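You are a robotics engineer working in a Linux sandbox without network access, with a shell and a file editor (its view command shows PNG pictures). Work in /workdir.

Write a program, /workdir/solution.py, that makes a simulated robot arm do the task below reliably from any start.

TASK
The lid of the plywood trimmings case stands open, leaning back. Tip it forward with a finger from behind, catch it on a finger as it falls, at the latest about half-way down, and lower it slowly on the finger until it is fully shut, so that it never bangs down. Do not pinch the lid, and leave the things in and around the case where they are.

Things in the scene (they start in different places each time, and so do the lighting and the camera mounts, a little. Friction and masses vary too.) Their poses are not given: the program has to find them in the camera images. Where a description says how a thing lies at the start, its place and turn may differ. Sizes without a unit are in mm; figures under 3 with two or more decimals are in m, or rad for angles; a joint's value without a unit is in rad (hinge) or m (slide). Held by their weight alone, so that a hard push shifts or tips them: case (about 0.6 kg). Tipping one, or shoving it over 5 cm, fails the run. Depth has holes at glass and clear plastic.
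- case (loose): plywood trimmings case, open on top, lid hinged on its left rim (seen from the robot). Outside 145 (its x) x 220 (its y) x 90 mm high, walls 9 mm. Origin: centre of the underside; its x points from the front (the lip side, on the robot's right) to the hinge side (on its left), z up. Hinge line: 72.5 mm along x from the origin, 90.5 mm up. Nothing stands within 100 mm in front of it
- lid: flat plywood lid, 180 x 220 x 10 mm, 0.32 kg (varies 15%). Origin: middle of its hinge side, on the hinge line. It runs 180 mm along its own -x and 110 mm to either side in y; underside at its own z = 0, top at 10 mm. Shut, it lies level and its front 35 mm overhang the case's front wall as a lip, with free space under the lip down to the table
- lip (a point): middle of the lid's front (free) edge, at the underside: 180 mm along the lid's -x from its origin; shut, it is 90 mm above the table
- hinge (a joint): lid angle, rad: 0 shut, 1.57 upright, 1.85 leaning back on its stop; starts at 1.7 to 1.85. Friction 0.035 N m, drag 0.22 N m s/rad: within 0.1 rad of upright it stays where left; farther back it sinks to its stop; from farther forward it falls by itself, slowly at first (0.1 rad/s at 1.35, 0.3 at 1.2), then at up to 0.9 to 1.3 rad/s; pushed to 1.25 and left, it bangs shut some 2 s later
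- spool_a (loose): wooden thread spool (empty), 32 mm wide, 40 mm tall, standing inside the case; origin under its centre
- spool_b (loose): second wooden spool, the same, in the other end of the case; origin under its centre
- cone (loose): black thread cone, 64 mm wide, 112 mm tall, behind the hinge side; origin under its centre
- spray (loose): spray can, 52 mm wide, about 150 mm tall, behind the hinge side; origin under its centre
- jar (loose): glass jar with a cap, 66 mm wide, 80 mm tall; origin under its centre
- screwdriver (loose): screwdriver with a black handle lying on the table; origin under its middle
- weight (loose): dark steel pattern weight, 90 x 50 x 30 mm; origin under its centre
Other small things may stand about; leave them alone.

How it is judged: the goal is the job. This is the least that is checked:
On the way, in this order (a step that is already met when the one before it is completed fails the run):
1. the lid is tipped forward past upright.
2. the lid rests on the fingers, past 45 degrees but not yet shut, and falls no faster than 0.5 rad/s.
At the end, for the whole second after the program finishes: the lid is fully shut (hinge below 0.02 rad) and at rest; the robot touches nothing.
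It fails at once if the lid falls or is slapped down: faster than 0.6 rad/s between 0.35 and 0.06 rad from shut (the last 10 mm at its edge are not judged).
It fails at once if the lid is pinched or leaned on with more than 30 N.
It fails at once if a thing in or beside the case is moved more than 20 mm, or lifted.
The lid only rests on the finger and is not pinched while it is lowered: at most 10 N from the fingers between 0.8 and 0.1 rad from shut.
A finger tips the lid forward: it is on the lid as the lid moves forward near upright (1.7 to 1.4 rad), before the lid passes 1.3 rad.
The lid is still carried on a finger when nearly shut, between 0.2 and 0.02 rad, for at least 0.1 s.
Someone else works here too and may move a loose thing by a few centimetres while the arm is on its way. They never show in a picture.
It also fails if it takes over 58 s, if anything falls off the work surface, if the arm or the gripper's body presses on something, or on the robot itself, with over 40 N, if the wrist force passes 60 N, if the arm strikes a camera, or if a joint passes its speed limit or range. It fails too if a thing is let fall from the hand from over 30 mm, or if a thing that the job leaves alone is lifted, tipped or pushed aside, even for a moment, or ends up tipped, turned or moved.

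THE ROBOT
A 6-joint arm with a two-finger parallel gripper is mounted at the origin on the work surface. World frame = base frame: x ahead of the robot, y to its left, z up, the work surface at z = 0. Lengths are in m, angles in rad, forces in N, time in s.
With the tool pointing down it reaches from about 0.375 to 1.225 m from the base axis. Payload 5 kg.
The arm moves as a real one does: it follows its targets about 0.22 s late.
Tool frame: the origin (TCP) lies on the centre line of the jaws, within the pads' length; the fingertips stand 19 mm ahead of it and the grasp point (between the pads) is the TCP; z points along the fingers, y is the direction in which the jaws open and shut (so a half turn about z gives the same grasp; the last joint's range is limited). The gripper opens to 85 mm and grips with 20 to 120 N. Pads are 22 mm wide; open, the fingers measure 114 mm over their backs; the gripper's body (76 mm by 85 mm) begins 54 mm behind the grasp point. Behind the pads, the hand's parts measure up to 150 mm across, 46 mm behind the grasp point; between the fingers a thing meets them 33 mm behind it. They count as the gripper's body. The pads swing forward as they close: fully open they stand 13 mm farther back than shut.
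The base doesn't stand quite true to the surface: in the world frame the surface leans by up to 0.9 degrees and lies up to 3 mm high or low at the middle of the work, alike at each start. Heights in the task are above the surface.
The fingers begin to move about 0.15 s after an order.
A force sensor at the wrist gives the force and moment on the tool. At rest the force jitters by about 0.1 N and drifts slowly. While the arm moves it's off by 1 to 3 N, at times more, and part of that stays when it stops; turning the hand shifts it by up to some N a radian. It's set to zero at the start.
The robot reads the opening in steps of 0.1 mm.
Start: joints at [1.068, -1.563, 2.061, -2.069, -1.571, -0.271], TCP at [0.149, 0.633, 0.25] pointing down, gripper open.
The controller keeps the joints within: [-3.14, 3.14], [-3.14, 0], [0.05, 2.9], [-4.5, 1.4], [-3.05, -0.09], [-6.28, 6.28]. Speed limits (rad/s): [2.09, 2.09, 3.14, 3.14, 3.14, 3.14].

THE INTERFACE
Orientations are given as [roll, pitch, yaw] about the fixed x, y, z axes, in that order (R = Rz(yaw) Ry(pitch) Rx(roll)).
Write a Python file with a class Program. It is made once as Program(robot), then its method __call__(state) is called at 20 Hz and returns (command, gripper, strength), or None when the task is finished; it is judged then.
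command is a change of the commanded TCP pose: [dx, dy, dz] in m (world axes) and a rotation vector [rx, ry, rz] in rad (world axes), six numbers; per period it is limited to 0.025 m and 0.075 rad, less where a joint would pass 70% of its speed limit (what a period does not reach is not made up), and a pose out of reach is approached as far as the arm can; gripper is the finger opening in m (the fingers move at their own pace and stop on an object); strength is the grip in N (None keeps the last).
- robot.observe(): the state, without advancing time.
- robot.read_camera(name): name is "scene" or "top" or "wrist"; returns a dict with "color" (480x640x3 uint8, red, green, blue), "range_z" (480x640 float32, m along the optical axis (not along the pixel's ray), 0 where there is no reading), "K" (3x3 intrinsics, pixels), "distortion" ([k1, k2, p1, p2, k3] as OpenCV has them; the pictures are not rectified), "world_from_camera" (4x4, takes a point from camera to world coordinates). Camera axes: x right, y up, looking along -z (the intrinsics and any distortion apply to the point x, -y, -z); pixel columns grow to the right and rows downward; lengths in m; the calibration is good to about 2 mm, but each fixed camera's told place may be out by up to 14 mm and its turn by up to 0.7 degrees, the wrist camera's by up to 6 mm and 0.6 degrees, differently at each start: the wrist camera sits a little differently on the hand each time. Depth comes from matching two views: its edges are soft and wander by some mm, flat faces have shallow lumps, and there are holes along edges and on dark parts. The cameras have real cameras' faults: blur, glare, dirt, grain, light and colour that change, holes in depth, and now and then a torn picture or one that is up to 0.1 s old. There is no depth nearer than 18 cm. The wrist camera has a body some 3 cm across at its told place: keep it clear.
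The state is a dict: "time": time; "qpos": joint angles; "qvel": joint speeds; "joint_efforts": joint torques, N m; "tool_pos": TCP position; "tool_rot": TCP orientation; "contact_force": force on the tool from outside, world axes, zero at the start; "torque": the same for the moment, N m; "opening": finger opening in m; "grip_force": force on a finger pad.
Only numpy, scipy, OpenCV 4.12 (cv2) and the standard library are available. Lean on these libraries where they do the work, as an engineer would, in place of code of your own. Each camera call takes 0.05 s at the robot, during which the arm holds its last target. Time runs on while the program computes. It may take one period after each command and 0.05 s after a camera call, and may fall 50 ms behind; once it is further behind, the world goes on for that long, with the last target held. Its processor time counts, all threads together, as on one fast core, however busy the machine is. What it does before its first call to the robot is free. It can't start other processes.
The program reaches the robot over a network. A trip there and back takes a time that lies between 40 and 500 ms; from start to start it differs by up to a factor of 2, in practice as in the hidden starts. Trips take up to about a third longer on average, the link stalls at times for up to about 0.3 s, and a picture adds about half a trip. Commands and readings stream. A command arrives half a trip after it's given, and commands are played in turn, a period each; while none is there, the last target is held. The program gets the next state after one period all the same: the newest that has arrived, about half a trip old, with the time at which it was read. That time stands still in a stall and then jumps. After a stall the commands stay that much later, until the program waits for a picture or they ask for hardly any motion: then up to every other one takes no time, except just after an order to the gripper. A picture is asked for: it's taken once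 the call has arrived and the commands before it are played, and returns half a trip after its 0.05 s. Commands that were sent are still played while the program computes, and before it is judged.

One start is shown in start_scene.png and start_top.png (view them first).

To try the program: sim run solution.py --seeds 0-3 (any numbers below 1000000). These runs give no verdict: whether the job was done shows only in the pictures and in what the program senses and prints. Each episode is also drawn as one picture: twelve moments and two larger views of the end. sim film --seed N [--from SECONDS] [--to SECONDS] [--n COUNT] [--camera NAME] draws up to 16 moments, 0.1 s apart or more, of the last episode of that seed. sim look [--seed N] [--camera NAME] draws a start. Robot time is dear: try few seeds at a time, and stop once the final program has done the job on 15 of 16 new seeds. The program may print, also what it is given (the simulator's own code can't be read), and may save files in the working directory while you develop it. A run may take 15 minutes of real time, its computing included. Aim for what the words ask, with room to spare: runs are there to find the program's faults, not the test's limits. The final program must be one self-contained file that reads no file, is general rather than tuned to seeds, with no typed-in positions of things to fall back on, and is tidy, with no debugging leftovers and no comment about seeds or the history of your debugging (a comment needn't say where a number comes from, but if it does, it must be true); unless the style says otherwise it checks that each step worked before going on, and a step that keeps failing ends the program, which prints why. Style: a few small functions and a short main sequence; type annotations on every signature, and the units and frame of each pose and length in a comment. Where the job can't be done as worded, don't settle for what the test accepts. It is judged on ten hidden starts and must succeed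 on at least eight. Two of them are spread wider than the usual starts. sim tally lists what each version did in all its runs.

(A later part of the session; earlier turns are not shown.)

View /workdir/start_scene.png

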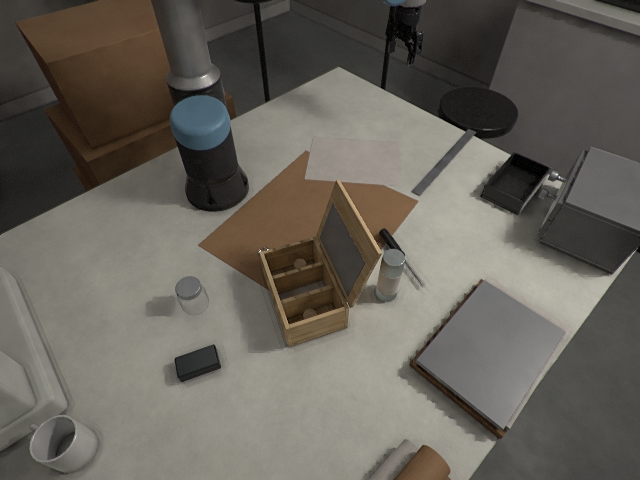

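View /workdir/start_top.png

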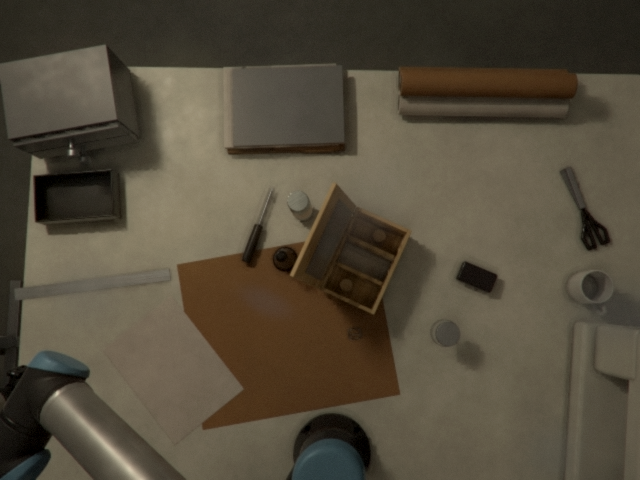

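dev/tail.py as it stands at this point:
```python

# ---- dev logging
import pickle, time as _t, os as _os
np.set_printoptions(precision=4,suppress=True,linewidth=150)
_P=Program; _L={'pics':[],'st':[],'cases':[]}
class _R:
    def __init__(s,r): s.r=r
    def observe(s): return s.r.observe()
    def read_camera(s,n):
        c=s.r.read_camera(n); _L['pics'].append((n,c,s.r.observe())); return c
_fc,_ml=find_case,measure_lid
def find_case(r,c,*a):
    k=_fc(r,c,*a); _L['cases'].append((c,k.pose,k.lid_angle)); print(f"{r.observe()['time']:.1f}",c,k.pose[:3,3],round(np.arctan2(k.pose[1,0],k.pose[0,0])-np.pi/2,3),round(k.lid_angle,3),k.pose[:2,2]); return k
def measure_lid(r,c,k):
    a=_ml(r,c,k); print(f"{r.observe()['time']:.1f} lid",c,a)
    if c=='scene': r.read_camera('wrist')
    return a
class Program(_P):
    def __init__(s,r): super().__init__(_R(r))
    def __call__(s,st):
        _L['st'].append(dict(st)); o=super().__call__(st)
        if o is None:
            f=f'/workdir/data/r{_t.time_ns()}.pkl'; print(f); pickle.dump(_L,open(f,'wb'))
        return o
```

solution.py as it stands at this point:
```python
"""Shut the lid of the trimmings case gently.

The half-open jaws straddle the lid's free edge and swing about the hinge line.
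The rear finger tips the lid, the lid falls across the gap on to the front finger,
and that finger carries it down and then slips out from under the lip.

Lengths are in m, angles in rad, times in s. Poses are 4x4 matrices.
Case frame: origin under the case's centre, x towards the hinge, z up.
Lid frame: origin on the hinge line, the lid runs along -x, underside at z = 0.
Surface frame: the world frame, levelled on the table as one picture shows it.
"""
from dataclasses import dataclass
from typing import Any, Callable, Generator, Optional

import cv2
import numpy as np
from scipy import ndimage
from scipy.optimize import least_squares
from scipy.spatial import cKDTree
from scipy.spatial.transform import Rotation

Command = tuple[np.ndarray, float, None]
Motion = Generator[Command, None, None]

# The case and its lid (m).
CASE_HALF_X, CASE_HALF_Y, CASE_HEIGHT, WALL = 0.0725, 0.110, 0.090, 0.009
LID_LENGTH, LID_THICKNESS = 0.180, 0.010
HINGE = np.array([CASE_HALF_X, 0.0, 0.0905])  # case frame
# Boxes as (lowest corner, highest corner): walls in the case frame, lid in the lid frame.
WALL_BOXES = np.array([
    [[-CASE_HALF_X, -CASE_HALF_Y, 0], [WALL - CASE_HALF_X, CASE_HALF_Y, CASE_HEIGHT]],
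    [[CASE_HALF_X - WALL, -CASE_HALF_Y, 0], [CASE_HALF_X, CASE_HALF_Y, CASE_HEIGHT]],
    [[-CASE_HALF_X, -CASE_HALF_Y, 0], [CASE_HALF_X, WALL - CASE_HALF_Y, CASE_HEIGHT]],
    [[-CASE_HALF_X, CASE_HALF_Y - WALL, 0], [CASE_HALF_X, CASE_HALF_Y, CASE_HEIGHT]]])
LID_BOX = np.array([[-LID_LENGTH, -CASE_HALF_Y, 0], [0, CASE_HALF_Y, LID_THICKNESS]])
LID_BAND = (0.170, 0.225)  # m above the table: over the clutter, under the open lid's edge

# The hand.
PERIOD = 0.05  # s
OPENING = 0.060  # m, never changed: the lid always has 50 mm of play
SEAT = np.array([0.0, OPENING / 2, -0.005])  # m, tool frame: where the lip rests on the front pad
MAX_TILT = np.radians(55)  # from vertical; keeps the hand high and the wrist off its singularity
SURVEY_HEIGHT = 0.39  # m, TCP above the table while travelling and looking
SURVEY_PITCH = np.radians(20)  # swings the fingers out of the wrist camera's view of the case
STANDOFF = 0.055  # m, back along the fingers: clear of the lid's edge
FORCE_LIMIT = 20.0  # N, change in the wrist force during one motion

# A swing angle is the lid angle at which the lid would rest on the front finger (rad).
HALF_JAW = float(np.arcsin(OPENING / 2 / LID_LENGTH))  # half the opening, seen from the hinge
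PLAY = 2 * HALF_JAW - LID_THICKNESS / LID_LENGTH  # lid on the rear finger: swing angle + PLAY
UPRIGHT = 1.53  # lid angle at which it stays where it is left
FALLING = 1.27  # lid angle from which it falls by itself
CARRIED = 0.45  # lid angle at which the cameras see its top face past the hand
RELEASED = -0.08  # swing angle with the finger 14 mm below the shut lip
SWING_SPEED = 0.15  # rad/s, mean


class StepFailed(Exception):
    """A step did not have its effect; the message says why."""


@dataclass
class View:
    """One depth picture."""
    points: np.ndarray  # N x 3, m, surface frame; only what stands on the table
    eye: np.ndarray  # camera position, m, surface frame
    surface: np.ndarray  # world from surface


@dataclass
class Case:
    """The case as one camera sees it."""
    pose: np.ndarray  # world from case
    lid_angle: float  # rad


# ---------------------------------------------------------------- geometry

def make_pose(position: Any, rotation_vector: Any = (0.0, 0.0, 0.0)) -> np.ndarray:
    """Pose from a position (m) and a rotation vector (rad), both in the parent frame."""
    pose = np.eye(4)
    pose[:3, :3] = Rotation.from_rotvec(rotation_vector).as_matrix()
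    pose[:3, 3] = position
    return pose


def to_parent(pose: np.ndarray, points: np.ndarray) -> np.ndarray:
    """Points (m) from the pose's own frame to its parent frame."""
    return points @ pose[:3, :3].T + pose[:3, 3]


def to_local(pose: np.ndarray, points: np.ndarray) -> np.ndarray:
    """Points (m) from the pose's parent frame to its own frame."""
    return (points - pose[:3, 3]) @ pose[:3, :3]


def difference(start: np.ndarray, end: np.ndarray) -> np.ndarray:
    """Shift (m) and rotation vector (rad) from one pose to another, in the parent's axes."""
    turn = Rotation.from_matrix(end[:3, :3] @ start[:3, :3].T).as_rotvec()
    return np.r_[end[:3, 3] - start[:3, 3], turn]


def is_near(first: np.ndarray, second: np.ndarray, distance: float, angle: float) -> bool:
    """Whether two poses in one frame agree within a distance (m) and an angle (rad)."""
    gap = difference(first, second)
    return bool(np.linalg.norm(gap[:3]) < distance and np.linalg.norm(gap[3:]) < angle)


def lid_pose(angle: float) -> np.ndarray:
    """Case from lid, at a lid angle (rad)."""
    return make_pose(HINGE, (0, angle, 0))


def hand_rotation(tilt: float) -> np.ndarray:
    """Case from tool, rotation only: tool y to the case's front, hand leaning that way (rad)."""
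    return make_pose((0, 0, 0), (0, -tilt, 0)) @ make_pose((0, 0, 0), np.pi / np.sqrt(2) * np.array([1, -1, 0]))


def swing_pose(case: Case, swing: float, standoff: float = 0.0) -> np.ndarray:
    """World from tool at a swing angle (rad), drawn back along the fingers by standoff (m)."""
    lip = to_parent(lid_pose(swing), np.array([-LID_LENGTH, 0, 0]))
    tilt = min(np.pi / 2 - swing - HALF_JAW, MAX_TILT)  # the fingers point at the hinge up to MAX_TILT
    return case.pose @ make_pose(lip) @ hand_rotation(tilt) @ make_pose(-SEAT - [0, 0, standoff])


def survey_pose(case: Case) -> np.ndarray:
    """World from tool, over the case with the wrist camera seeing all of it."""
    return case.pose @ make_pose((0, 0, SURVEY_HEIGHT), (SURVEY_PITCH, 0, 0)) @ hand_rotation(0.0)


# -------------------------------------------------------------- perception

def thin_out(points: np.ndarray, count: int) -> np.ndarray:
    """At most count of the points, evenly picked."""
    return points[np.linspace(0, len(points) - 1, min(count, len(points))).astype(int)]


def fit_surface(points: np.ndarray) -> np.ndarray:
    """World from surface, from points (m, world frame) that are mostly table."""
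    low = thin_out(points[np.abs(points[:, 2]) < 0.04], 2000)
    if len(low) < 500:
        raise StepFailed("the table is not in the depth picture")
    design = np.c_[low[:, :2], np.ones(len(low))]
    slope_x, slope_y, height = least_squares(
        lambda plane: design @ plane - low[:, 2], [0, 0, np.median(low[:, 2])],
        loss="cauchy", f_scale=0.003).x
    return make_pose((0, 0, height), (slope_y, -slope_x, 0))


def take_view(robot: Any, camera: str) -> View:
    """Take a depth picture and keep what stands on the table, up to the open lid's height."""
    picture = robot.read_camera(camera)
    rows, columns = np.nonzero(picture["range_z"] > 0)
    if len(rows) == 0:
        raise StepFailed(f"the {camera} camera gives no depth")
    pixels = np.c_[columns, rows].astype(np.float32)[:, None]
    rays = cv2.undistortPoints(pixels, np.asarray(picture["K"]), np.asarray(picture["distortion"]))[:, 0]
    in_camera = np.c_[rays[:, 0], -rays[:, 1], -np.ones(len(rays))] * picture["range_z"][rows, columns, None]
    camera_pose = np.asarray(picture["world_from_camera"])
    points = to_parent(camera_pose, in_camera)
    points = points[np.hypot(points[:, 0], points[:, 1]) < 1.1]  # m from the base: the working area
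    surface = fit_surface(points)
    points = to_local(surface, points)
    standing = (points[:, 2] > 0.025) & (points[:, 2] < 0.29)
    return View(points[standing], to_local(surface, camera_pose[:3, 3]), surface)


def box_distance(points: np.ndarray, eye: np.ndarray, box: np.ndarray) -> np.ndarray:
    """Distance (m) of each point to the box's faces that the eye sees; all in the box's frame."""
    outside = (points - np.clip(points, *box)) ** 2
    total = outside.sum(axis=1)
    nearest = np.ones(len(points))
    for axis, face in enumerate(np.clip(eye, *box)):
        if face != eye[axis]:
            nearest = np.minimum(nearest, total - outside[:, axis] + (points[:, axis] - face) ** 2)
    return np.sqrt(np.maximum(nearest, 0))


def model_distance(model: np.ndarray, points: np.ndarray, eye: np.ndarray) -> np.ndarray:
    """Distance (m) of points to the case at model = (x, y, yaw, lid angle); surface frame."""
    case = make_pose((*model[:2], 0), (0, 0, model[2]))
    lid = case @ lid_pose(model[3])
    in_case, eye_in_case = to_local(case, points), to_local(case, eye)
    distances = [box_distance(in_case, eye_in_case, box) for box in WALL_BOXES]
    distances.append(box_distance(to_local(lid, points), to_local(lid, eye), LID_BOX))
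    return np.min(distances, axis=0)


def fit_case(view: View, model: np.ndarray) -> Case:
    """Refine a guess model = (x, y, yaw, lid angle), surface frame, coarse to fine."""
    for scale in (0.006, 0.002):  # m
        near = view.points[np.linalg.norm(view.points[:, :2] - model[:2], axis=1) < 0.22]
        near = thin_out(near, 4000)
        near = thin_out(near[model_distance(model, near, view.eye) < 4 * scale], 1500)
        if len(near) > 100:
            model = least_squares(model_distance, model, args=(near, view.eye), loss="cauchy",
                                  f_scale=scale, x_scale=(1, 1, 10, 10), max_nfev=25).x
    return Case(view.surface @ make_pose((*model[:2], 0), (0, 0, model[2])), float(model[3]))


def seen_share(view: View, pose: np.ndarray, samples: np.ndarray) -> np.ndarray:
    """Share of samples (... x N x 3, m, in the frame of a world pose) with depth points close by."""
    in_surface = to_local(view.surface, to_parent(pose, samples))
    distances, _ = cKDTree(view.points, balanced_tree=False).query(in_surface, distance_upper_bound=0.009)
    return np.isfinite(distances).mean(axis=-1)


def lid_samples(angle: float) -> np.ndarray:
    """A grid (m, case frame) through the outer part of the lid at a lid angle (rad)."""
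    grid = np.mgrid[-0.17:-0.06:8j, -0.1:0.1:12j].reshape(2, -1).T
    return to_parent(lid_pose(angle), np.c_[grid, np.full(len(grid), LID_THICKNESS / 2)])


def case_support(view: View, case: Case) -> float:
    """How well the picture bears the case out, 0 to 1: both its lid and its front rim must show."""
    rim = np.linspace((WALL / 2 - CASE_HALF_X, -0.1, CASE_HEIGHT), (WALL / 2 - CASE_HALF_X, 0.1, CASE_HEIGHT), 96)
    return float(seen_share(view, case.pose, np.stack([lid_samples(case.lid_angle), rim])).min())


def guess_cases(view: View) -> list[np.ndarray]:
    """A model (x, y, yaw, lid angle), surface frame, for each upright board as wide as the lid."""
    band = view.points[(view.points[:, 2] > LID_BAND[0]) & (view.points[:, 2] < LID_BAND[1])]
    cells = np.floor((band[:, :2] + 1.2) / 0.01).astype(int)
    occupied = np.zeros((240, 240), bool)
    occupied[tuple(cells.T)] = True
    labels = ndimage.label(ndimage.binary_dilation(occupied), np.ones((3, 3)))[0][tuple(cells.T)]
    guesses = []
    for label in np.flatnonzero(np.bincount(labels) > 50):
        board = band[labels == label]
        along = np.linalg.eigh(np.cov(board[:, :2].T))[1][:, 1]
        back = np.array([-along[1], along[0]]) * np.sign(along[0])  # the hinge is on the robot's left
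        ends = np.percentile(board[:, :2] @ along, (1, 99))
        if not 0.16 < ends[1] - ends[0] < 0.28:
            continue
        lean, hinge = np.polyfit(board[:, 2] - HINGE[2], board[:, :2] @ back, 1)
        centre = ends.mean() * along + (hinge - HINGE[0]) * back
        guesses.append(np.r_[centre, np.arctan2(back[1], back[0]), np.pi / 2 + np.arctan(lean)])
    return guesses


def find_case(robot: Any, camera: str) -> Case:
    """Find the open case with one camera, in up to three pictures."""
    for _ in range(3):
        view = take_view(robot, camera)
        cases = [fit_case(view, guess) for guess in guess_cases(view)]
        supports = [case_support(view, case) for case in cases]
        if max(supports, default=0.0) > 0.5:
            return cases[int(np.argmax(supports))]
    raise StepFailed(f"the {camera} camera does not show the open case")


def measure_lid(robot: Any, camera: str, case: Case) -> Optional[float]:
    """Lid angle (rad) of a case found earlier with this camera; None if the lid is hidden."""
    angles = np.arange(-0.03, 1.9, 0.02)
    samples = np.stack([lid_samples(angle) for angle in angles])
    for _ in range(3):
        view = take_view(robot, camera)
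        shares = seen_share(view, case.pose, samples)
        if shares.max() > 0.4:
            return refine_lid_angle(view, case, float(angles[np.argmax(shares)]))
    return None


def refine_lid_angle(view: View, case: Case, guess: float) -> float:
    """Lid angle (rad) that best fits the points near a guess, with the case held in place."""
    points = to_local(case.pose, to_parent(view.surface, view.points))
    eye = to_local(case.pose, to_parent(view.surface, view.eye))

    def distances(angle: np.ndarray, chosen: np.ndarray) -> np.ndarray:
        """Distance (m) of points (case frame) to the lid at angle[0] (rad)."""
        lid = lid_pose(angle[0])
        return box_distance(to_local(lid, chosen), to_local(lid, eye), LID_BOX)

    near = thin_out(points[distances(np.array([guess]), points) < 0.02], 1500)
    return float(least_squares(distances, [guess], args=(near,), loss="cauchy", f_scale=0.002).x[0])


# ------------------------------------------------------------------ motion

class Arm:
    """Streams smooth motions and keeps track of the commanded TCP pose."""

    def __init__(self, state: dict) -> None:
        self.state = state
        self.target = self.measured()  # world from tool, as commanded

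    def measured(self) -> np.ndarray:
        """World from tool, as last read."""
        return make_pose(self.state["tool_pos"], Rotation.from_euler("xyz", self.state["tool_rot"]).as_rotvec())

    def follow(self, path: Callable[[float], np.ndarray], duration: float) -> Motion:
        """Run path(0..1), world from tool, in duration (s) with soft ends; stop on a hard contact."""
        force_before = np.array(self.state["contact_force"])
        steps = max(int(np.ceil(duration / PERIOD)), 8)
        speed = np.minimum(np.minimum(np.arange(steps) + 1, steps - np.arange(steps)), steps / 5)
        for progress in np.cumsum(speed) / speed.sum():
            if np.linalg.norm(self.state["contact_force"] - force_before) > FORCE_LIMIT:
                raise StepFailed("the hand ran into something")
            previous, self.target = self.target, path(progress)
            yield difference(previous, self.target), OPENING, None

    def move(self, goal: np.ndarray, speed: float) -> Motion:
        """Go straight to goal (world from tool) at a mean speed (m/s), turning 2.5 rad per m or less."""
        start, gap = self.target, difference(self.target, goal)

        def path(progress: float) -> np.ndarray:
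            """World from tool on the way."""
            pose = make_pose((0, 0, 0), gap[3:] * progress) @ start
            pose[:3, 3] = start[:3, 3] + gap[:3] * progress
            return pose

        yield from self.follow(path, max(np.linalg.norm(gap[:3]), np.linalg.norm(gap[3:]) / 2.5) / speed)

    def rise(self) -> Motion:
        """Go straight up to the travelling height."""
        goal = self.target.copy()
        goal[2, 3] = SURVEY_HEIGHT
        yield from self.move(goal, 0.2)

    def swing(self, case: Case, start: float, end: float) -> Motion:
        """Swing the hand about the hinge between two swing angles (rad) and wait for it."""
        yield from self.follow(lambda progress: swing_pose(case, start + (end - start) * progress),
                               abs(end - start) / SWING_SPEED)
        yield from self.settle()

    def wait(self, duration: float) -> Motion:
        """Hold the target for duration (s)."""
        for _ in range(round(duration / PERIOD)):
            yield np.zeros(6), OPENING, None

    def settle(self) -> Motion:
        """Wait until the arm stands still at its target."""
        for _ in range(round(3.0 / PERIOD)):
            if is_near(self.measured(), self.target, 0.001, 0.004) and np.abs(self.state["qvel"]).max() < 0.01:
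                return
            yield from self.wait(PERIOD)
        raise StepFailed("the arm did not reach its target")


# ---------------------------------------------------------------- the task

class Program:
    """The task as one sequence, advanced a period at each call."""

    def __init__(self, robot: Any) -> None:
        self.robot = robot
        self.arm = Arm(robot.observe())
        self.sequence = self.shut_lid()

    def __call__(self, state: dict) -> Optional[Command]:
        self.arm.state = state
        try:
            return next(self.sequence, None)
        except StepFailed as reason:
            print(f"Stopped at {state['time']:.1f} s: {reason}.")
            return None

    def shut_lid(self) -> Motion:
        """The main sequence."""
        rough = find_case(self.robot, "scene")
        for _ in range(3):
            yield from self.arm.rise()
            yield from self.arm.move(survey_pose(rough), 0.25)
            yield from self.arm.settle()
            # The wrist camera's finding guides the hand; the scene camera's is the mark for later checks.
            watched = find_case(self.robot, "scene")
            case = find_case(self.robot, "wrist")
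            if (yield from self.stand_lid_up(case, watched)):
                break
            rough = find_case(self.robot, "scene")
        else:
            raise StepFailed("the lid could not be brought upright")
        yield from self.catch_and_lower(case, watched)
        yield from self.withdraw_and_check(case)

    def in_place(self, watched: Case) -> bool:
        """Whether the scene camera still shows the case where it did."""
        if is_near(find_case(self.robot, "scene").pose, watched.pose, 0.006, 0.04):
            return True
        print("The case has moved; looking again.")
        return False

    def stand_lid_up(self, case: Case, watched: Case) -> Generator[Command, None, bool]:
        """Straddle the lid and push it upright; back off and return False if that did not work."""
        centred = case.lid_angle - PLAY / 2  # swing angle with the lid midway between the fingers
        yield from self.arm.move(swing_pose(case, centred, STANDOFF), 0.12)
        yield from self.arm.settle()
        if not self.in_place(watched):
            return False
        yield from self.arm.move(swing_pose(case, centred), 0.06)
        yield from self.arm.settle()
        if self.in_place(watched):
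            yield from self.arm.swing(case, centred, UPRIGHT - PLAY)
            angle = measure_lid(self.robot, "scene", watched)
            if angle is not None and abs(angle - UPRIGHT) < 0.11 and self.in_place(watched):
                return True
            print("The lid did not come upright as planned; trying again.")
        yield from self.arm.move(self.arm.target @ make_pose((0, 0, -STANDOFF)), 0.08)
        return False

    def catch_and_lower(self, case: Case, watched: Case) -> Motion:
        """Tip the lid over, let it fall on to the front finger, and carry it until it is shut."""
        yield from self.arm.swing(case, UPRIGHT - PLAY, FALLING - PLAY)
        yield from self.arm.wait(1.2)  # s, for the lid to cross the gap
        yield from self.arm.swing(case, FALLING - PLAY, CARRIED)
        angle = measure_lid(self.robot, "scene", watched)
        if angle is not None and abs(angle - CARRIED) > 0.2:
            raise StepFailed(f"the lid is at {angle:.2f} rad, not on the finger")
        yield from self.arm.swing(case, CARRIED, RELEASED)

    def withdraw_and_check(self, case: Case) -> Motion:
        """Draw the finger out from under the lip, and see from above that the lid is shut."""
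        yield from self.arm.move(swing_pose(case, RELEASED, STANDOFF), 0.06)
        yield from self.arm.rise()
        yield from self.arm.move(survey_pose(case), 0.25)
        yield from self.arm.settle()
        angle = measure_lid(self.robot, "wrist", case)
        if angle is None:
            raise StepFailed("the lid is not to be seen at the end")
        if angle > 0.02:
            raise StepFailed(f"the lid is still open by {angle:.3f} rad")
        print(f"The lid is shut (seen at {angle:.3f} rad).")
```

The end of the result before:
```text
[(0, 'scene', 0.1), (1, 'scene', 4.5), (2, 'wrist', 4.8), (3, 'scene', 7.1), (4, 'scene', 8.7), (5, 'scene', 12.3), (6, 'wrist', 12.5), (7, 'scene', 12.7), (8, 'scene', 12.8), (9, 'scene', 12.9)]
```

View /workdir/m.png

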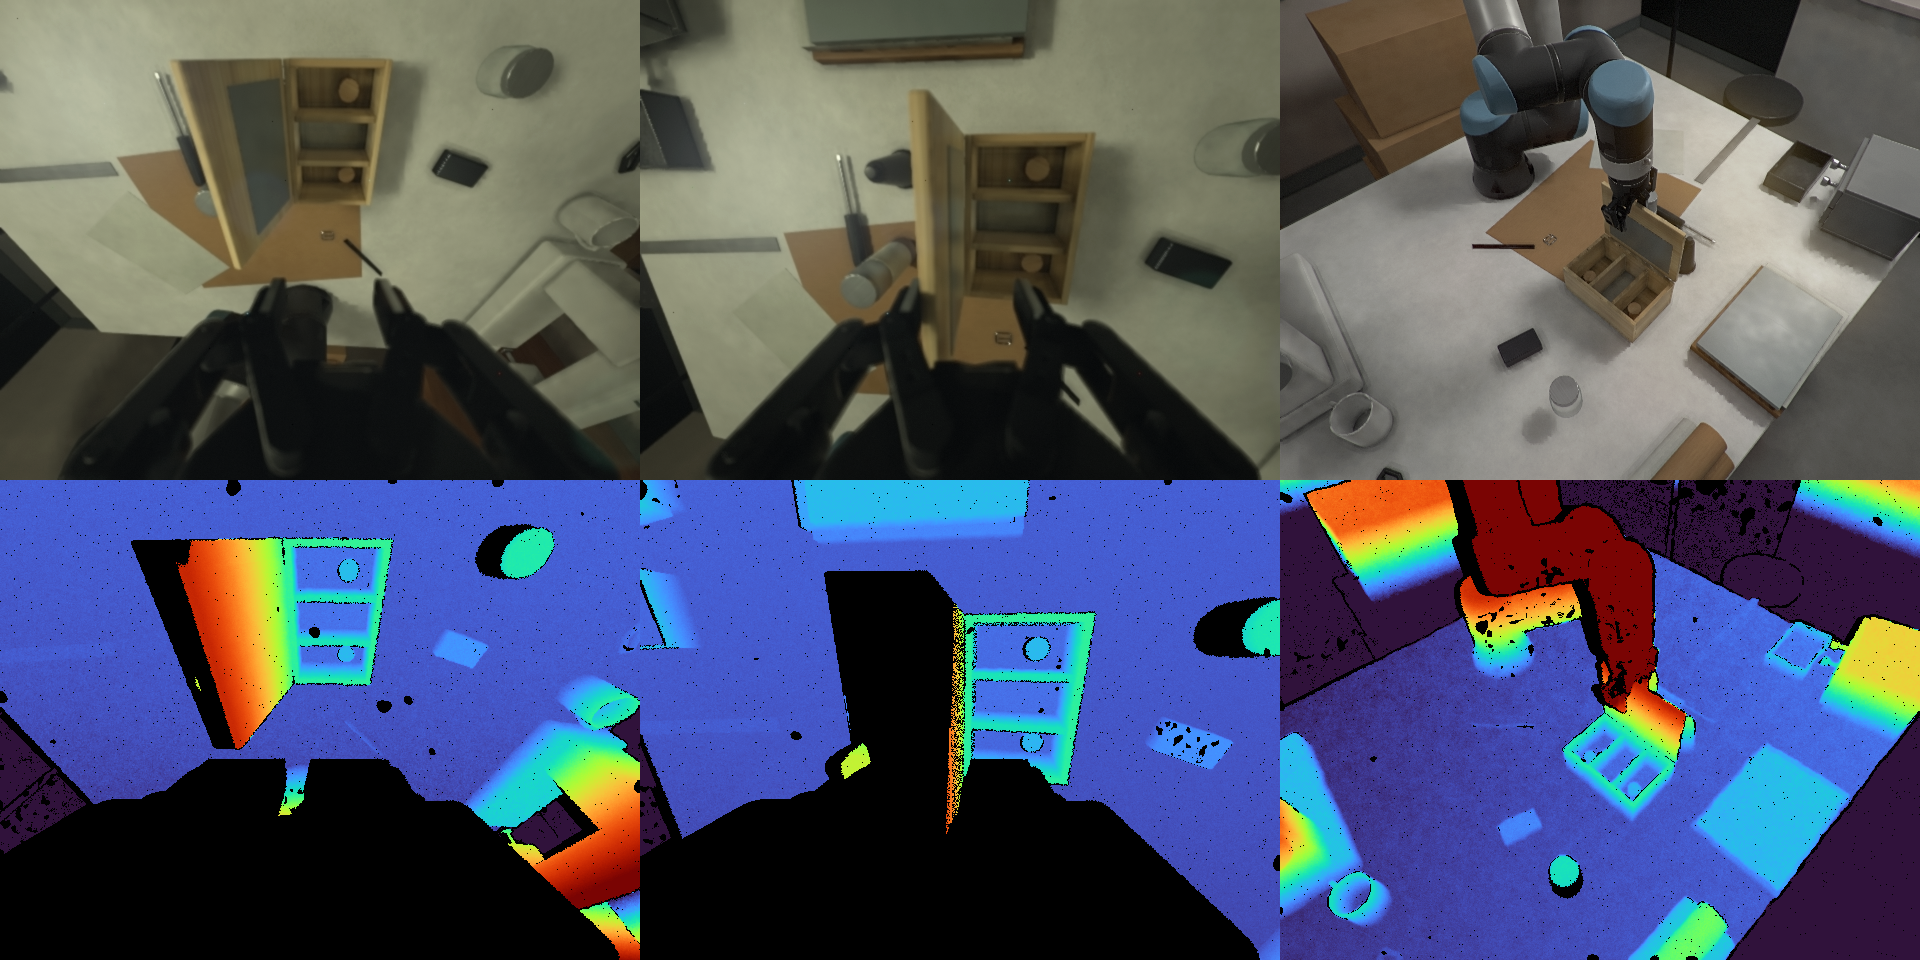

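```bash
cd /workdir; sim film --seed 1 --from 13 --to 26 --n 16 --camera wrist; python3 - <<'E'
import pickle,numpy as np
np.set_printoptions(precision=3,suppress=True)
L=pickle.load(open('data/r1799219242876666785.pkl','rb'))
for s in L['st'][150:520:8]: print(round(s['time'],2),s['tool_pos'],s['contact_force'],round(s['grip_force'],2),s['opening'])
E
```

```text
picture: /workdir/pics/part_0_1.png
8.7 [0.411 0.214 0.259] [-4.864  0.723  0.707] 0.0 0.060008
9.1 [0.413 0.208 0.26 ] [-4.873  0.195  0.561] 0.0 0.060008
9.5 [0.417 0.196 0.263] [-4.764  0.317 -0.053] 0.0 0.060008
9.9 [0.421 0.184 0.265] [-5.101  0.659  0.79 ] 0.51 0.060008
10.3 [0.424 0.172 0.266] [-3.622 -0.102  1.327] 0.49 0.060008
10.7 [0.428 0.16  0.266] [-4.763 -0.058  1.385] 0.42 0.060008
11.1 [0.432 0.149 0.265] [-4.75  -0.387  0.835] 0.34 0.060008
11.5 [0.434 0.141 0.264] [-4.367 -0.805 -0.257] 0.21 0.060008
12.47 [0.435 0.14  0.264] [-4.037 -0.582 -0.271] 0.15 0.060008
12.87 [0.436 0.136 0.263] [-3.892 -0.6   -0.329] 0.25 0.060008
13.26 [0.439 0.125 0.261] [-3.683 -0.141 -0.768] 0.2 0.060008
13.67 [0.443 0.113 0.257] [-3.378 -1.042 -1.029] 0.13 0.060008
14.07 [0.447 0.103 0.253] [-4.117 -2.024 -1.124] 0.03 0.060008
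14.47 [0.448 0.099 0.252] [-4.274 -1.172 -1.864] 0.0 0.060008
14.87 [0.448 0.099 0.252] [-4.275 -1.417 -1.824] 0.0 0.060008
15.27 [0.448 0.099 0.252] [-4.287 -1.319 -1.574] 0.0 0.060008
15.67 [0.448 0.099 0.252] [-4.012 -1.878 -2.11 ] 0.27 0.060008
16.07 [0.448 0.098 0.251] [-4.529 -2.007 -2.359] 0.24 0.060008
16.47 [0.45  0.093 0.249] [-4.166 -1.97  -2.295] 0.25 0.060008
16.87 [0.453 0.083 0.243] [-3.546 -2.342 -2.478] 0.28 0.060008
17.27 [0.456 0.073 0.237] [-3.761 -3.338 -2.91 ] 0.33 0.060008
17.67 [0.459 0.064 0.229] [-3.852 -3.039 -2.576] 0.38 0.060008
18.07 [0.462 0.054 0.221] [-2.977 -2.347 -2.486] 0.44 0.060008
18.47 [0.465 0.046 0.212] [-3.536 -3.205 -2.866] 0.48 0.060008
18.87 [0.468 0.038 0.203] [-3.4   -3.384 -3.004] 0.52 0.060008
19.27 [0.47  0.033 0.196] [-2.942 -4.004 -4.588] 0.63 0.060008
20.01 [0.47  0.031 0.193] [-3.207 -3.54  -4.497] 0.7 0.060008
20.41 [0.47  0.031 0.192] [-3.414 -3.449 -4.701] 0.66 0.060008
20.81 [0.471 0.028 0.185] [-3.851 -3.804 -4.335] 0.63 0.060008
21.21 [0.473 0.023 0.174] [-3.69  -3.337 -4.829] 0.68 0.060008
21.61 [0.474 0.02  0.161] [-3.935 -3.787 -4.471] 0.73 0.060008
22.01 [0.475 0.017 0.148] [-3.261 -3.267 -5.445] 0.82 0.060008
22.41 [0.476 0.015 0.135] [-3.394 -3.46  -5.303] 0.85 0.060008
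22.81 [0.476 0.015 0.122] [-2.986 -3.054 -4.993] 0.88 0.060008
23.21 [0.476 0.015 0.109] [-3.333 -1.634 -4.173] 0.0 0.060008
23.61 [0.476 0.015 0.102] [-3.966 -1.771 -4.154] 0.0 0.060008
24.01 [0.477 0.014 0.102] [-3.866 -0.728 -4.443] 0.0 0.060008
24.41 [ 0.482 -0.004  0.114] [-3.694 -1.48  -4.78 ] 0.0 0.060008
24.81 [ 0.488 -0.024  0.129] [-3.128 -1.613 -4.565] 0.0 0.060008
25.21 [ 0.49  -0.028  0.175] [-3.822 -2.155 -4.268] 0.0 0.060008
25.61 [ 0.49  -0.028  0.267] [-3.48  -1.291 -4.398] 0.0 0.060008
26.01 [ 0.49  -0.028  0.36 ] [-4.121 -1.524 -2.663] 0.0 0.060008
26.41 [ 0.487 -0.021  0.389] [-4.763 -3.044 -4.763] 0.0 0.060008
26.81 [0.476 0.012 0.391] [-4.232 -2.314 -2.17 ] 0.0 0.060008
27.21 [0.463 0.047 0.391] [-2.683 -1.34  -0.29 ] 0.0 0.060008
27.61 [0.451 0.082 0.392] [-2.739  0.843  1.404] 0.0 0.060008
28.01 [0.447 0.094 0.393] [-2.886 -0.136  0.849] 0.0 0.060008
```

View /workdir/pics/part_0_1.png

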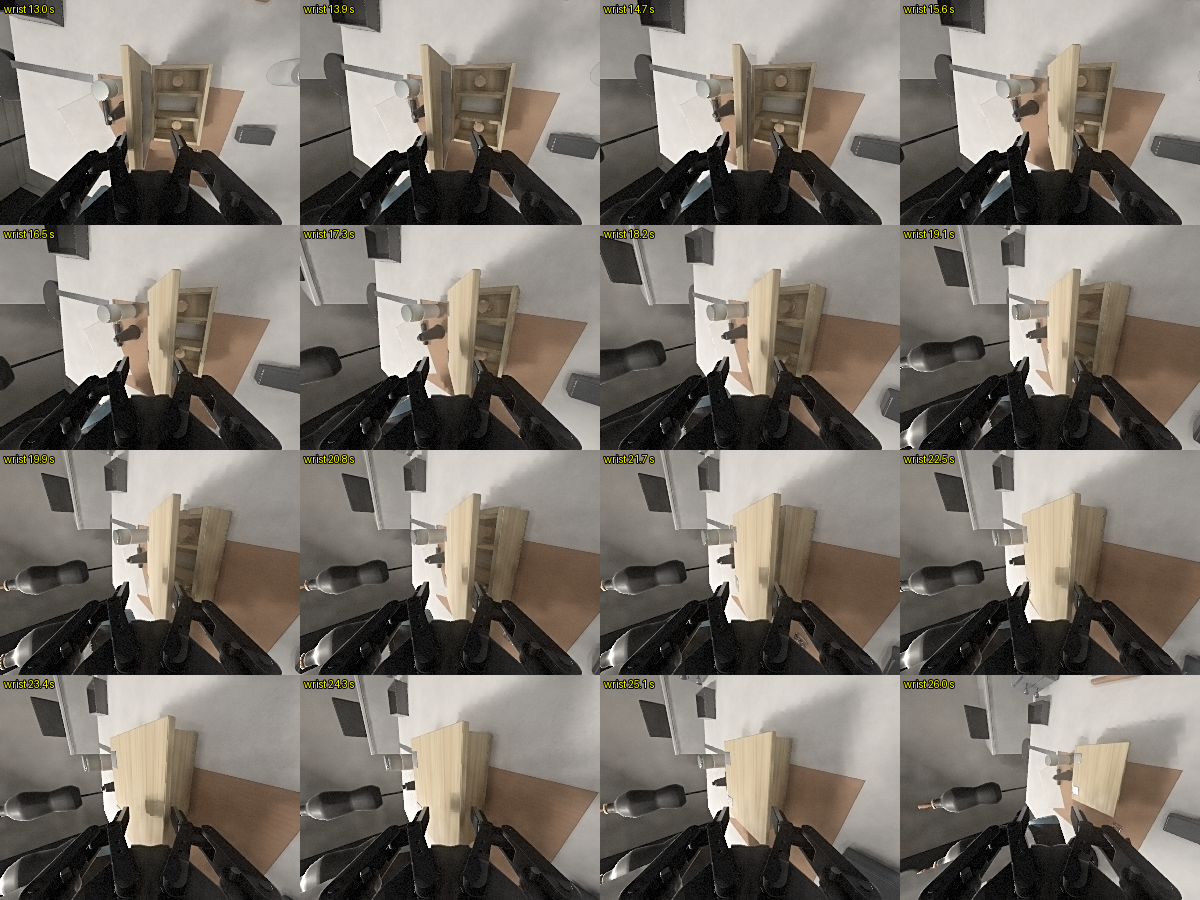

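```bash
cd /workdir; python3 - <<'E'
s=open('solution.py').read()
def rep(a,b):
    global s
    assert s.count(a)==1,a
    s=s.replace(a,b)
def between(a,b,new):
    global s
    i=s.index(a); j=s.index(b,i) if b else len(s)
    s=s[:i]+new+s[j:]
rep("for scale in (0.006, 0.002):  # m","for scale in (0.015, 0.005, 0.002):  # m")
between("def find_case(","def measure_lid",'''def find_case(robot: Any, camera: str, expected: Optional[Case] = None) -> Case:
    """Find the open case with one camera, in up to three pictures; expected is one more guess."""
    for _ in range(3):
        view = take_view(robot, camera)
        guesses = guess_cases(view)
        if expected is not None:
            pose = np.linalg.inv(view.surface) @ expected.pose
            guesses.append(np.r_[pose[:2, 3], np.arctan2(pose[1, 0], pose[0, 0]), expected.lid_angle])
        fits = [fit_case(view, guess) for guess in guesses]
        for case, _ in sorted(fits, key=lambda fit: -fit[1]):
            if case_support(view, case) > 0.4:
                return case
    raise StepFailed(f"the {camera} camera does not show the open case")


''')
between("def fit_case(","def seen_share",'''def fit_case(view: View, model: np.ndarray) -> tuple[Case, int]:
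    """Refine a guess model = (x, y, yaw, lid angle), surface frame; also count the points it explains."""
    around = view.points[np.linalg.norm(view.points[:, :2] - model[:2], axis=1) < 0.25]
    sample = thin_out(around, 3000)
    for scale in (0.015, 0.005, 0.002):  # m
        near = thin_out(sample[model_distance(model, sample, view.eye) < 4 * scale], 1200)
        if len(near) > 100:
            model = least_squares(model_distance, model, args=(near, view.eye), loss="cauchy",
                                  f_scale=scale, x_scale=(1, 1, 10, 10), ftol=1e-4, max_nfev=25).x
    case = Case(view.surface @ make_pose((*model[:2], 0), (0, 0, model[2])), float(model[3]))
    return case, int(np.sum(model_distance(model, around, view.eye) < 0.003))


''')
between("def swing_pose(","def survey_pose",'''def edge_offset(case: Case) -> float:
    """Where to take the lid's edge (m along the case's y): farther out if the wrist would near the base."""
    wrist = to_parent(case.pose, np.array([-0.31, 0, 0]))  # m, roughly where it is when the lid shuts
    return -float(np.clip(0.42 - np.hypot(wrist[0], wrist[1]), 0, 0.06))


def swing_pose(case: Case, swing: float, standoff: float = 0.0) -> np.ndarray:
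    """World from tool at a swing angle (rad), drawn back along the fingers by standoff (m)."""
    lip = to_parent(lid_pose(swing), np.array([-LID_LENGTH, edge_offset(case), 0]))
    tilt = min(np.pi / 2 - swing - HALF_JAW, MAX_TILT)  # the fingers point at the hinge up to MAX_TILT
    return case.pose @ make_pose(lip) @ hand_rotation(tilt) @ make_pose(-SEAT - [0, 0, standoff])


''')
rep('''    return make_pose((0, 0, 0), (0, -tilt, 0)) @ make_pose((0, 0, 0), np.pi / np.sqrt(2) * np.array([1, -1, 0]))
''','''    pointing_down = make_pose((0, 0, 0), np.pi / np.sqrt(2) * np.array([1, -1, 0]))
    return make_pose((0, 0, 0), (0, -tilt, 0)) @ pointing_down
''')
rep('''    rim = np.linspace((WALL / 2 - CASE_HALF_X, -0.1, CASE_HEIGHT), (WALL / 2 - CASE_HALF_X, 0.1, CASE_HEIGHT), 96)
    return float(seen_share(view, case.pose, np.stack([lid_samples(case.lid_angle), rim])).min())
''','''    lid = lid_samples(case.lid_angle)
    rim = np.linspace((0, -0.1, 0), (0, 0.1, 0), len(lid)) + (WALL / 2 - CASE_HALF_X, 0, CASE_HEIGHT)
    return float(seen_share(view, case.pose, np.stack([lid, rim])).min())
''')
rep('''FORCE_LIMIT =''','''PAD_TOUCH = 0.1  # N, pad force that counts as the lid resting on it
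FORCE_LIMIT =''')
rep('''    def follow(self''','''    def feels_lid(self) -> bool:
        """Whether a finger pad is loaded."""
        return self.state["grip_force"] > PAD_TOUCH

    def follow(self''')
between("    def shut_lid(","    def withdraw_and_check",'''    def shut_lid(self) -> Motion:
        """The main sequence."""
        watched = find_case(self.robot, "scene")
        for _ in range(3):
            yield from self.arm.survey(watched)
            # The wrist camera's finding guides the hand; the scene camera's is the mark for later checks.
            watched = find_case(self.robot, "scene", watched)
            case = find_case(self.robot, "wrist", watched)
            if (yield from self.stand_lid_up(case, watched)):
                break
        else:
            raise StepFailed("the lid could not be brought upright")
        yield from self.tip_and_catch(case, watched)
        yield from self.lower(case)
        yield from self.withdraw_and_check(case)

    def looks_right(self, watched: Case, lid_angle: float) -> bool:
        """Whether the scene camera shows the case where it did, with its lid at lid_angle (rad)."""
        now = find_case(self.robot, "scene", Case(watched.pose, lid_angle))
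        if not is_near(now.pose, watched.pose, 0.006, 0.04):
            print("The case has moved; looking again.")
            return False
        if abs(now.lid_angle - lid_angle) > 0.12:
            print(f"The lid is at {now.lid_angle:.2f} rad, not {lid_angle:.2f}; looking again.")
            return False
        return True

    def stand_lid_up(self, case: Case, watched: Case) -> Generator[Command, None, bool]:
        """Straddle the lid and push it upright; back off and return False if that did not work."""
        centred = case.lid_angle - PLAY / 2  # swing angle with the lid midway between the fingers
        yield from self.arm.move(swing_pose(case, centred, STANDOFF), 0.12)
        yield from self.arm.settle()
        if not self.looks_right(watched, case.lid_angle):
            return False
        yield from self.arm.move(swing_pose(case, centred), 0.06)
        yield from self.arm.settle()
        if self.looks_right(watched, case.lid_angle):
            yield from self.arm.swing(case, centred, UPRIGHT - PLAY)
            if self.looks_right(watched, UPRIGHT):
                return True
        yield from self.arm.move(self.arm.target @ make_pose((0, 0, -STANDOFF)), 0.08)
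        return False

    def tip_and_catch(self, case: Case, watched: Case) -> Motion:
        """Tip the lid over, let it fall on to the front finger, and make sure that it rides on it."""
        yield from self.arm.swing(case, UPRIGHT - PLAY, FALLING - PLAY)
        for _ in range(round(2.5 / PERIOD)):  # s, ample for the lid to cross the gap
            if self.arm.feels_lid():
                break
            yield from self.arm.wait(PERIOD)
        yield from self.arm.swing(case, FALLING - PLAY, CARRIED)
        if not self.arm.feels_lid():
            angle = measure_lid(self.robot, "scene", watched)
            if angle is None or abs(angle - CARRIED) > 0.15:
                raise StepFailed("the lid is neither felt nor seen on the front finger")

    def lower(self, case: Case) -> Motion:
        """Carry the lid down until the case has taken it off the finger."""
        swing = CARRIED
        for goal in (RELEASED, RELEASED - 0.04):
            yield from self.arm.swing(case, swing, goal)
            if not self.arm.feels_lid():
                return
            swing = goal
        raise StepFailed("the lid does not come off the finger")

''')
rep('''        yield from self.arm.move(swing_pose(case, RELEASED, STANDOFF), 0.06)
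        yield from self.arm.rise()
        yield from self.arm.move(survey_pose(case), 0.25)
        yield from self.arm.settle()
''','''        yield from self.arm.move(self.arm.target @ make_pose((0, 0, -STANDOFF)), 0.06)
        yield from self.arm.survey(case)
''')
between("    def rise(","    def swing(",'''    def survey(self, case: Case) -> Motion:
        """Go straight up to the travelling height, then over the case, and wait there."""
        above = self.target.copy()
        above[2, 3] = SURVEY_HEIGHT
        yield from self.move(above, 0.2)
        yield from self.move(survey_pose(case), 0.25)
        yield from self.settle()

''')
rep("CARRIED = 0.45  # lid angle at which the cameras see its top face past the hand","CARRIED = 0.45  # lid angle at which the catch is confirmed: the pad is well loaded, the lid in view")
open('solution.py','w').write(s)
E
cat > dev/t.py <<'E'
import sys,pickle,glob,time,numpy as np
sys.path.insert(0,'.')
import solution as S
np.set_printoptions(precision=4,suppress=True)
class R:
    def __init__(s,c):s.c=c
    def read_camera(s,n):return s.c
rng=np.random.default_rng(0)
G=S.guess_cases
for f in sys.argv[1:]:
    L=pickle.load(open(f,'rb')); print(f)
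    ref=S.Case(*L['cases'][0][1:])
    for i,(n,c,st) in enumerate(L['pics'][:8]):
        if n=='wrist' and i>2: continue
        r=S.Case(ref.pose,1.85 if i<5 else 1.53)
        S.guess_cases=G
        t=time.process_time(); k=S.find_case(R(c),n,r); t=time.process_time()-t
        v=S.take_view(R(c),n); ng=len(G(v))
        S.guess_cases=lambda v:[]
        e=[]
        for j in range(8):
            a=j*np.pi/4
            try:
                k2=S.find_case(R(c),n,S.Case(k.pose@S.make_pose((.05*np.cos(a),.05*np.sin(a),0),(0,0,rng.uniform(-.15,.15))),r.lid_angle))
                e.append(round(1000*float(np.linalg.norm(k2.pose[:3,3]-k.pose[:3,3])),1))
            except S.StepFailed: e.append('X')
        print(i,n,k.pose[:3,3],round(k.lid_angle,3),round(S.case_support(v,k),2),ng,round(t,2),e)
E
python3 dev/t.py data/r*
```

```text
data/r1799219232814318547.pkl
0 scene [ 0.5375 -0.0259 -0.0001] 1.853 1.0 1 0.43 [0.0, 0.2, 0.1, 0.2, 0.1, 0.2, 0.1, 0.2]
1 scene [ 0.5376 -0.026  -0.0002] 1.852 0.99 1 0.42 [0.1, 0.1, 0.1, 0.0, 0.0, 0.1, 0.1, 0.2]
2 wrist [ 0.5413 -0.0427  0.0039] 1.852 1.0 1 0.4 [0.1, 0.1, 0.0, 0.1, 0.1, 0.1, 0.1, 0.1]
3 scene [ 0.5373 -0.026  -0.0001] 1.855 1.0 1 0.42 [0.2, 0.2, 0.1, 0.0, 0.1, 0.1, 0.2, 0.1]
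4 scene [ 0.5375 -0.026  -0.0001] 1.851 0.97 1 0.4 [0.1, 0.1, 0.1, 0.2, 0.1, 0.1, 0.2, 0.1]
5 scene [ 0.5376 -0.0257 -0.0001] 1.519 0.71 0 0.3 [0.1, 0.0, 0.0, 0.2, 0.6, 0.1, 0.1, 0.1]
7 scene [ 0.5375 -0.0261 -0.0001] 1.519 0.71 0 0.3 [0.2, 0.1, 0.2, 0.2, 0.0, 0.0, 0.1, 0.2]
data/r1799219242876666785.pkl
0 scene [ 0.4577  0.0937 -0.0032] 1.848 1.0 2 0.57 [0.1, 0.1, 0.3, 0.3, 0.4, 0.2, 0.1, 0.2]
1 scene [ 0.4577  0.0938 -0.0031] 1.847 0.98 1 0.4 [0.5, 0.0, 0.1, 0.3, 0.1, 0.2, 0.1, 0.2]
2 wrist [0.4516 0.0976 0.0031] 1.853 1.0 1 0.39 [0.3, 0.1, 0.1, 0.1, 0.1, 0.0, 0.1, 0.3]
3 scene [ 0.4578  0.0936 -0.0032] 1.851 1.0 1 0.44 [0.1, 0.5, 0.1, 0.2, 0.1, 0.1, 0.1, 0.2]
4 scene [ 0.4574  0.0938 -0.0031] 1.85 0.98 1 0.41 [0.1, 0.1, 0.1, 0.3, 0.2, 0.3, 0.3, 0.3]
5 scene [ 0.4579  0.0938 -0.0032] 1.549 0.89 1 0.43 [0.1, 0.1, 0.3, 0.2, 0.2, 0.1, 0.2, 0.0]
7 scene [ 0.4578  0.0937 -0.0031] 1.548 0.9 1 0.42 [0.4, 0.1, 0.2, 0.1, 0.0, 0.3, 0.1, 0.1]
```

```bash
cd /workdir; python3 - <<'E'
s=open('dev/tail.py').read()
s=s.replace("_fc,_ml=find_case,measure_lid","""_fc,_ml,_cs=find_case,measure_lid,case_support
def case_support(v,k):
    _L['sup']=_cs(v,k); return _L['sup']""").replace("k.pose[:2,2])","'sup',round(_L['sup'],2))").replace("    if c=='scene': r.read_camera('wrist')\n","")
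s=s.replace("        if o is None:\n","""        if o is None:
            if len(_L['cases'])>2:
                P=[c for c in _L['cases'] if c[0]=='wrist'][-1]; k=Case(*P[1:]); A=np.arange(-.14,1.8,.002); T=np.array([swing_pose(k,a)[:3,3] for a in A]); ev=[]; on=False
                for q in _L['st']:
                    if (q['grip_force']>.02)!=on:
                        on=not on; ev.append((round(q['time'],1),'on' if on else 'off',round(float(A[np.argmin(np.linalg.norm(T-q['tool_pos'],axis=1))]),3)))
                print('pad',ev,'max',max(q['grip_force'] for q in _L['st']),'offset',edge_offset(k))
""")
open('dev/tail.py','w').write(s)
E
cat solution.py dev/tail.py > dev/logged.py; sim run dev/logged.py --seeds 2-7
```

```text
seed 2: ran (29.21 s, 0.84 s of it while the program computed)
  peaks (forces smoothed over 0.04 s; joint_speed as a share of its limit): {'wrist_N': 1.61, 'joint_speed': 0.32}
  printed:
    0.2 scene [ 0.5373 -0.0259 -0.0001] 0.069 1.852 sup 1.0
    4.7 scene [ 0.5376 -0.0259 -0.0002] 0.07 1.852 sup 0.99
    4.9 wrist [ 0.5415 -0.0427  0.004 ] 0.063 1.853 sup 1.0
    7.3 scene [ 0.5377 -0.0258 -0.0001] 0.069 1.853 sup 1.0
    8.9 scene [ 0.5373 -0.0259 -0.0002] 0.07 1.853 sup 0.96
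    12.6 scene [ 0.5376 -0.0262 -0.0001] 0.071 1.52 sup 0.71
    27.8 lid wrist -0.003414065942641556
    The lid is shut (seen at -0.003 rad).
    pad [(10.2, 'on', 1.576), (14.2, 'off', 1.03), (15.3, 'on', 0.99), (22.3, 'off', 0.0)] max 0.5594023870071396 offset -0.0
    /workdir/data/r1799219401915848258.pkl
seed 3: ran (28.91 s, 0.86 s of it while the program computed)
  peaks (forces smoothed over 0.04 s; joint_speed as a share of its limit): {'wrist_N': 1.88, 'joint_speed': 0.32}
  printed:
    0.2 scene [ 0.4763 -0.0207 -0.0031] 0.342 1.852 sup 1.0
    4.5 scene [ 0.4756 -0.0207 -0.0031] 0.343 1.848 sup 0.92
    4.7 wrist [ 0.476  -0.0208  0.004 ] 0.329 1.853 sup 1.0
    7.0 scene [ 0.4753 -0.0205 -0.0031] 0.344 1.846 sup 1.0
    8.6 scene [ 0.4758 -0.0204 -0.0032] 0.342 1.848 sup 0.98
    12.3 scene [ 0.4754 -0.0207 -0.0031] 0.342 1.528 sup 0.86
    27.5 lid wrist -0.0021199277148972345
    The lid is shut (seen at -0.002 rad).
    pad [(9.9, 'on', 1.574), (14.1, 'off', 1.012), (15.2, 'on', 0.99), (22.2, 'off', -0.01)] max 0.820280984044075 offset -0.0
    /workdir/data/r1799219403360437851.pkl
seed 4: ran (29.65 s, 0.92 s of it while the program computed)
  peaks (forces smoothed over 0.04 s; joint_speed as a share of its limit): {'wrist_N': 1.61, 'joint_speed': 0.33}
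  printed:
    0.2 scene [ 0.5538 -0.0793  0.0119] -0.205 1.854 sup 1.0
    5.1 scene [ 0.5541 -0.0795  0.0121] -0.201 1.855 sup 1.0
    5.4 wrist [ 0.5645 -0.0781 -0.0027] -0.207 1.853 sup 1.0
    7.7 scene [ 0.5541 -0.0794  0.0121] -0.201 1.853 sup 1.0
    9.4 scene [ 0.5539 -0.0792  0.0121] -0.202 1.851 sup 0.95
    13.1 scene [ 0.5539 -0.0791  0.012 ] -0.206 1.525 sup 0.75
    28.3 lid wrist -5.738461107193677e-05
    The lid is shut (seen at -0.000 rad).
    pad [(10.7, 'on', 1.568), (14.8, 'off', 1.03), (15.9, 'on', 0.99), (22.7, 'off', 0.028)] max 0.5696874152636155 offset -0.0
    /workdir/data/r1799219403937104754.pkl
seed 5: ran (28.98 s, 0.78 s of it while the program computed)
  peaks (forces smoothed over 0.04 s; joint_speed as a share of its limit): {'wrist_N': 1.44, 'joint_speed': 0.31}
  printed:
    0.2 scene [0.526  0.0064 0.0056] 0.037 1.846 sup 1.0
    4.5 scene [0.5261 0.0064 0.0057] 0.037 1.848 sup 0.99
    4.8 wrist [0.5321 0.0101 0.0006] 0.023 1.853 sup 1.0
    7.1 scene [0.5263 0.006  0.0057] 0.037 1.85 sup 0.98
    8.7 scene [0.5263 0.0063 0.0057] 0.037 1.847 sup 0.98
    12.3 scene [0.5261 0.0061 0.0058] 0.033 1.512 sup 0.74
    27.6 lid wrist -0.0049493652602403855
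    The lid is shut (seen at -0.005 rad).
    pad [(10.0, 'on', 1.574), (14.0, 'off', 1.02), (15.2, 'on', 0.99), (22.1, 'off', 0.016)] max 1.0226681409403682 offset -0.0
    /workdir/data/r1799219401806557740.pkl
seed 6: ran (29.31 s, 0.78 s of it while the program computed)
  peaks (forces smoothed over 0.04 s; joint_speed as a share of its limit): {'wrist_N': 2.17, 'joint_speed': 0.33}
  printed:
    0.2 scene [ 0.5387 -0.0945  0.0103] 0.147 1.851 sup 1.0
    4.8 scene [ 0.5392 -0.0942  0.0103] 0.148 1.847 sup 0.95
    5.0 wrist [ 0.5337 -0.098   0.0063] 0.134 1.853 sup 1.0
    7.3 scene [ 0.5386 -0.0942  0.0104] 0.144 1.85 sup 1.0
    8.9 scene [ 0.539  -0.0943  0.0103] 0.148 1.849 sup 0.98
    12.6 scene [ 0.539  -0.0942  0.0104] 0.144 1.52 sup 0.72
    27.9 lid wrist -0.002371753571929958
    The lid is shut (seen at -0.002 rad).
    pad [(10.2, 'on', 1.584), (14.3, 'off', 1.02), (15.4, 'on', 0.99), (22.6, 'off', -0.014)] max 0.9189481381326914 offset -0.0
    /workdir/data/r1799219425186880663.pkl
seed 7: ran (29.23 s, 0.74 s of it while the program computed)
  peaks (forces smoothed over 0.04 s; joint_speed as a share of its limit): {'wrist_N': 1.69, 'joint_speed': 0.32}
  printed:
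    0.2 scene [ 0.5361 -0.0369  0.0091] -0.115 1.848 sup 1.0
    4.7 scene [ 0.5357 -0.037   0.0092] -0.12 1.851 sup 1.0
    4.9 wrist [ 0.5423 -0.0441  0.0042] -0.113 1.853 sup 1.0
    7.2 scene [ 0.5363 -0.0368  0.0092] -0.119 1.848 sup 1.0
    8.8 scene [ 0.5363 -0.0372  0.0092] -0.121 1.852 sup 0.96
    12.7 scene [ 0.536  -0.0371  0.0091] -0.122 1.537 sup 0.69
    27.8 lid wrist -0.0017487876420958194
    The lid is shut (seen at -0.002 rad).
    pad [(10.1, 'on', 1.566), (14.3, 'off', 1.02), (15.4, 'on', 0.99), (22.6, 'off', -0.016)] max 1.557788704521954 offset -0.0
    /workdir/data/r1799219426027818064.pkl
seed 2 drawn, picture: /workdir/pics/film_10_2.png
seed 3 drawn, picture: /workdir/pics/film_10_3.png
seed 4 drawn, picture: /workdir/pics/film_10_4.png
seed 5 drawn, picture: /workdir/pics/film_10_5.png
seed 6 drawn, picture: /workdir/pics/film_10_6.png
seed 7 drawn, picture: /workdir/pics/film_10_7.png
6 run
```

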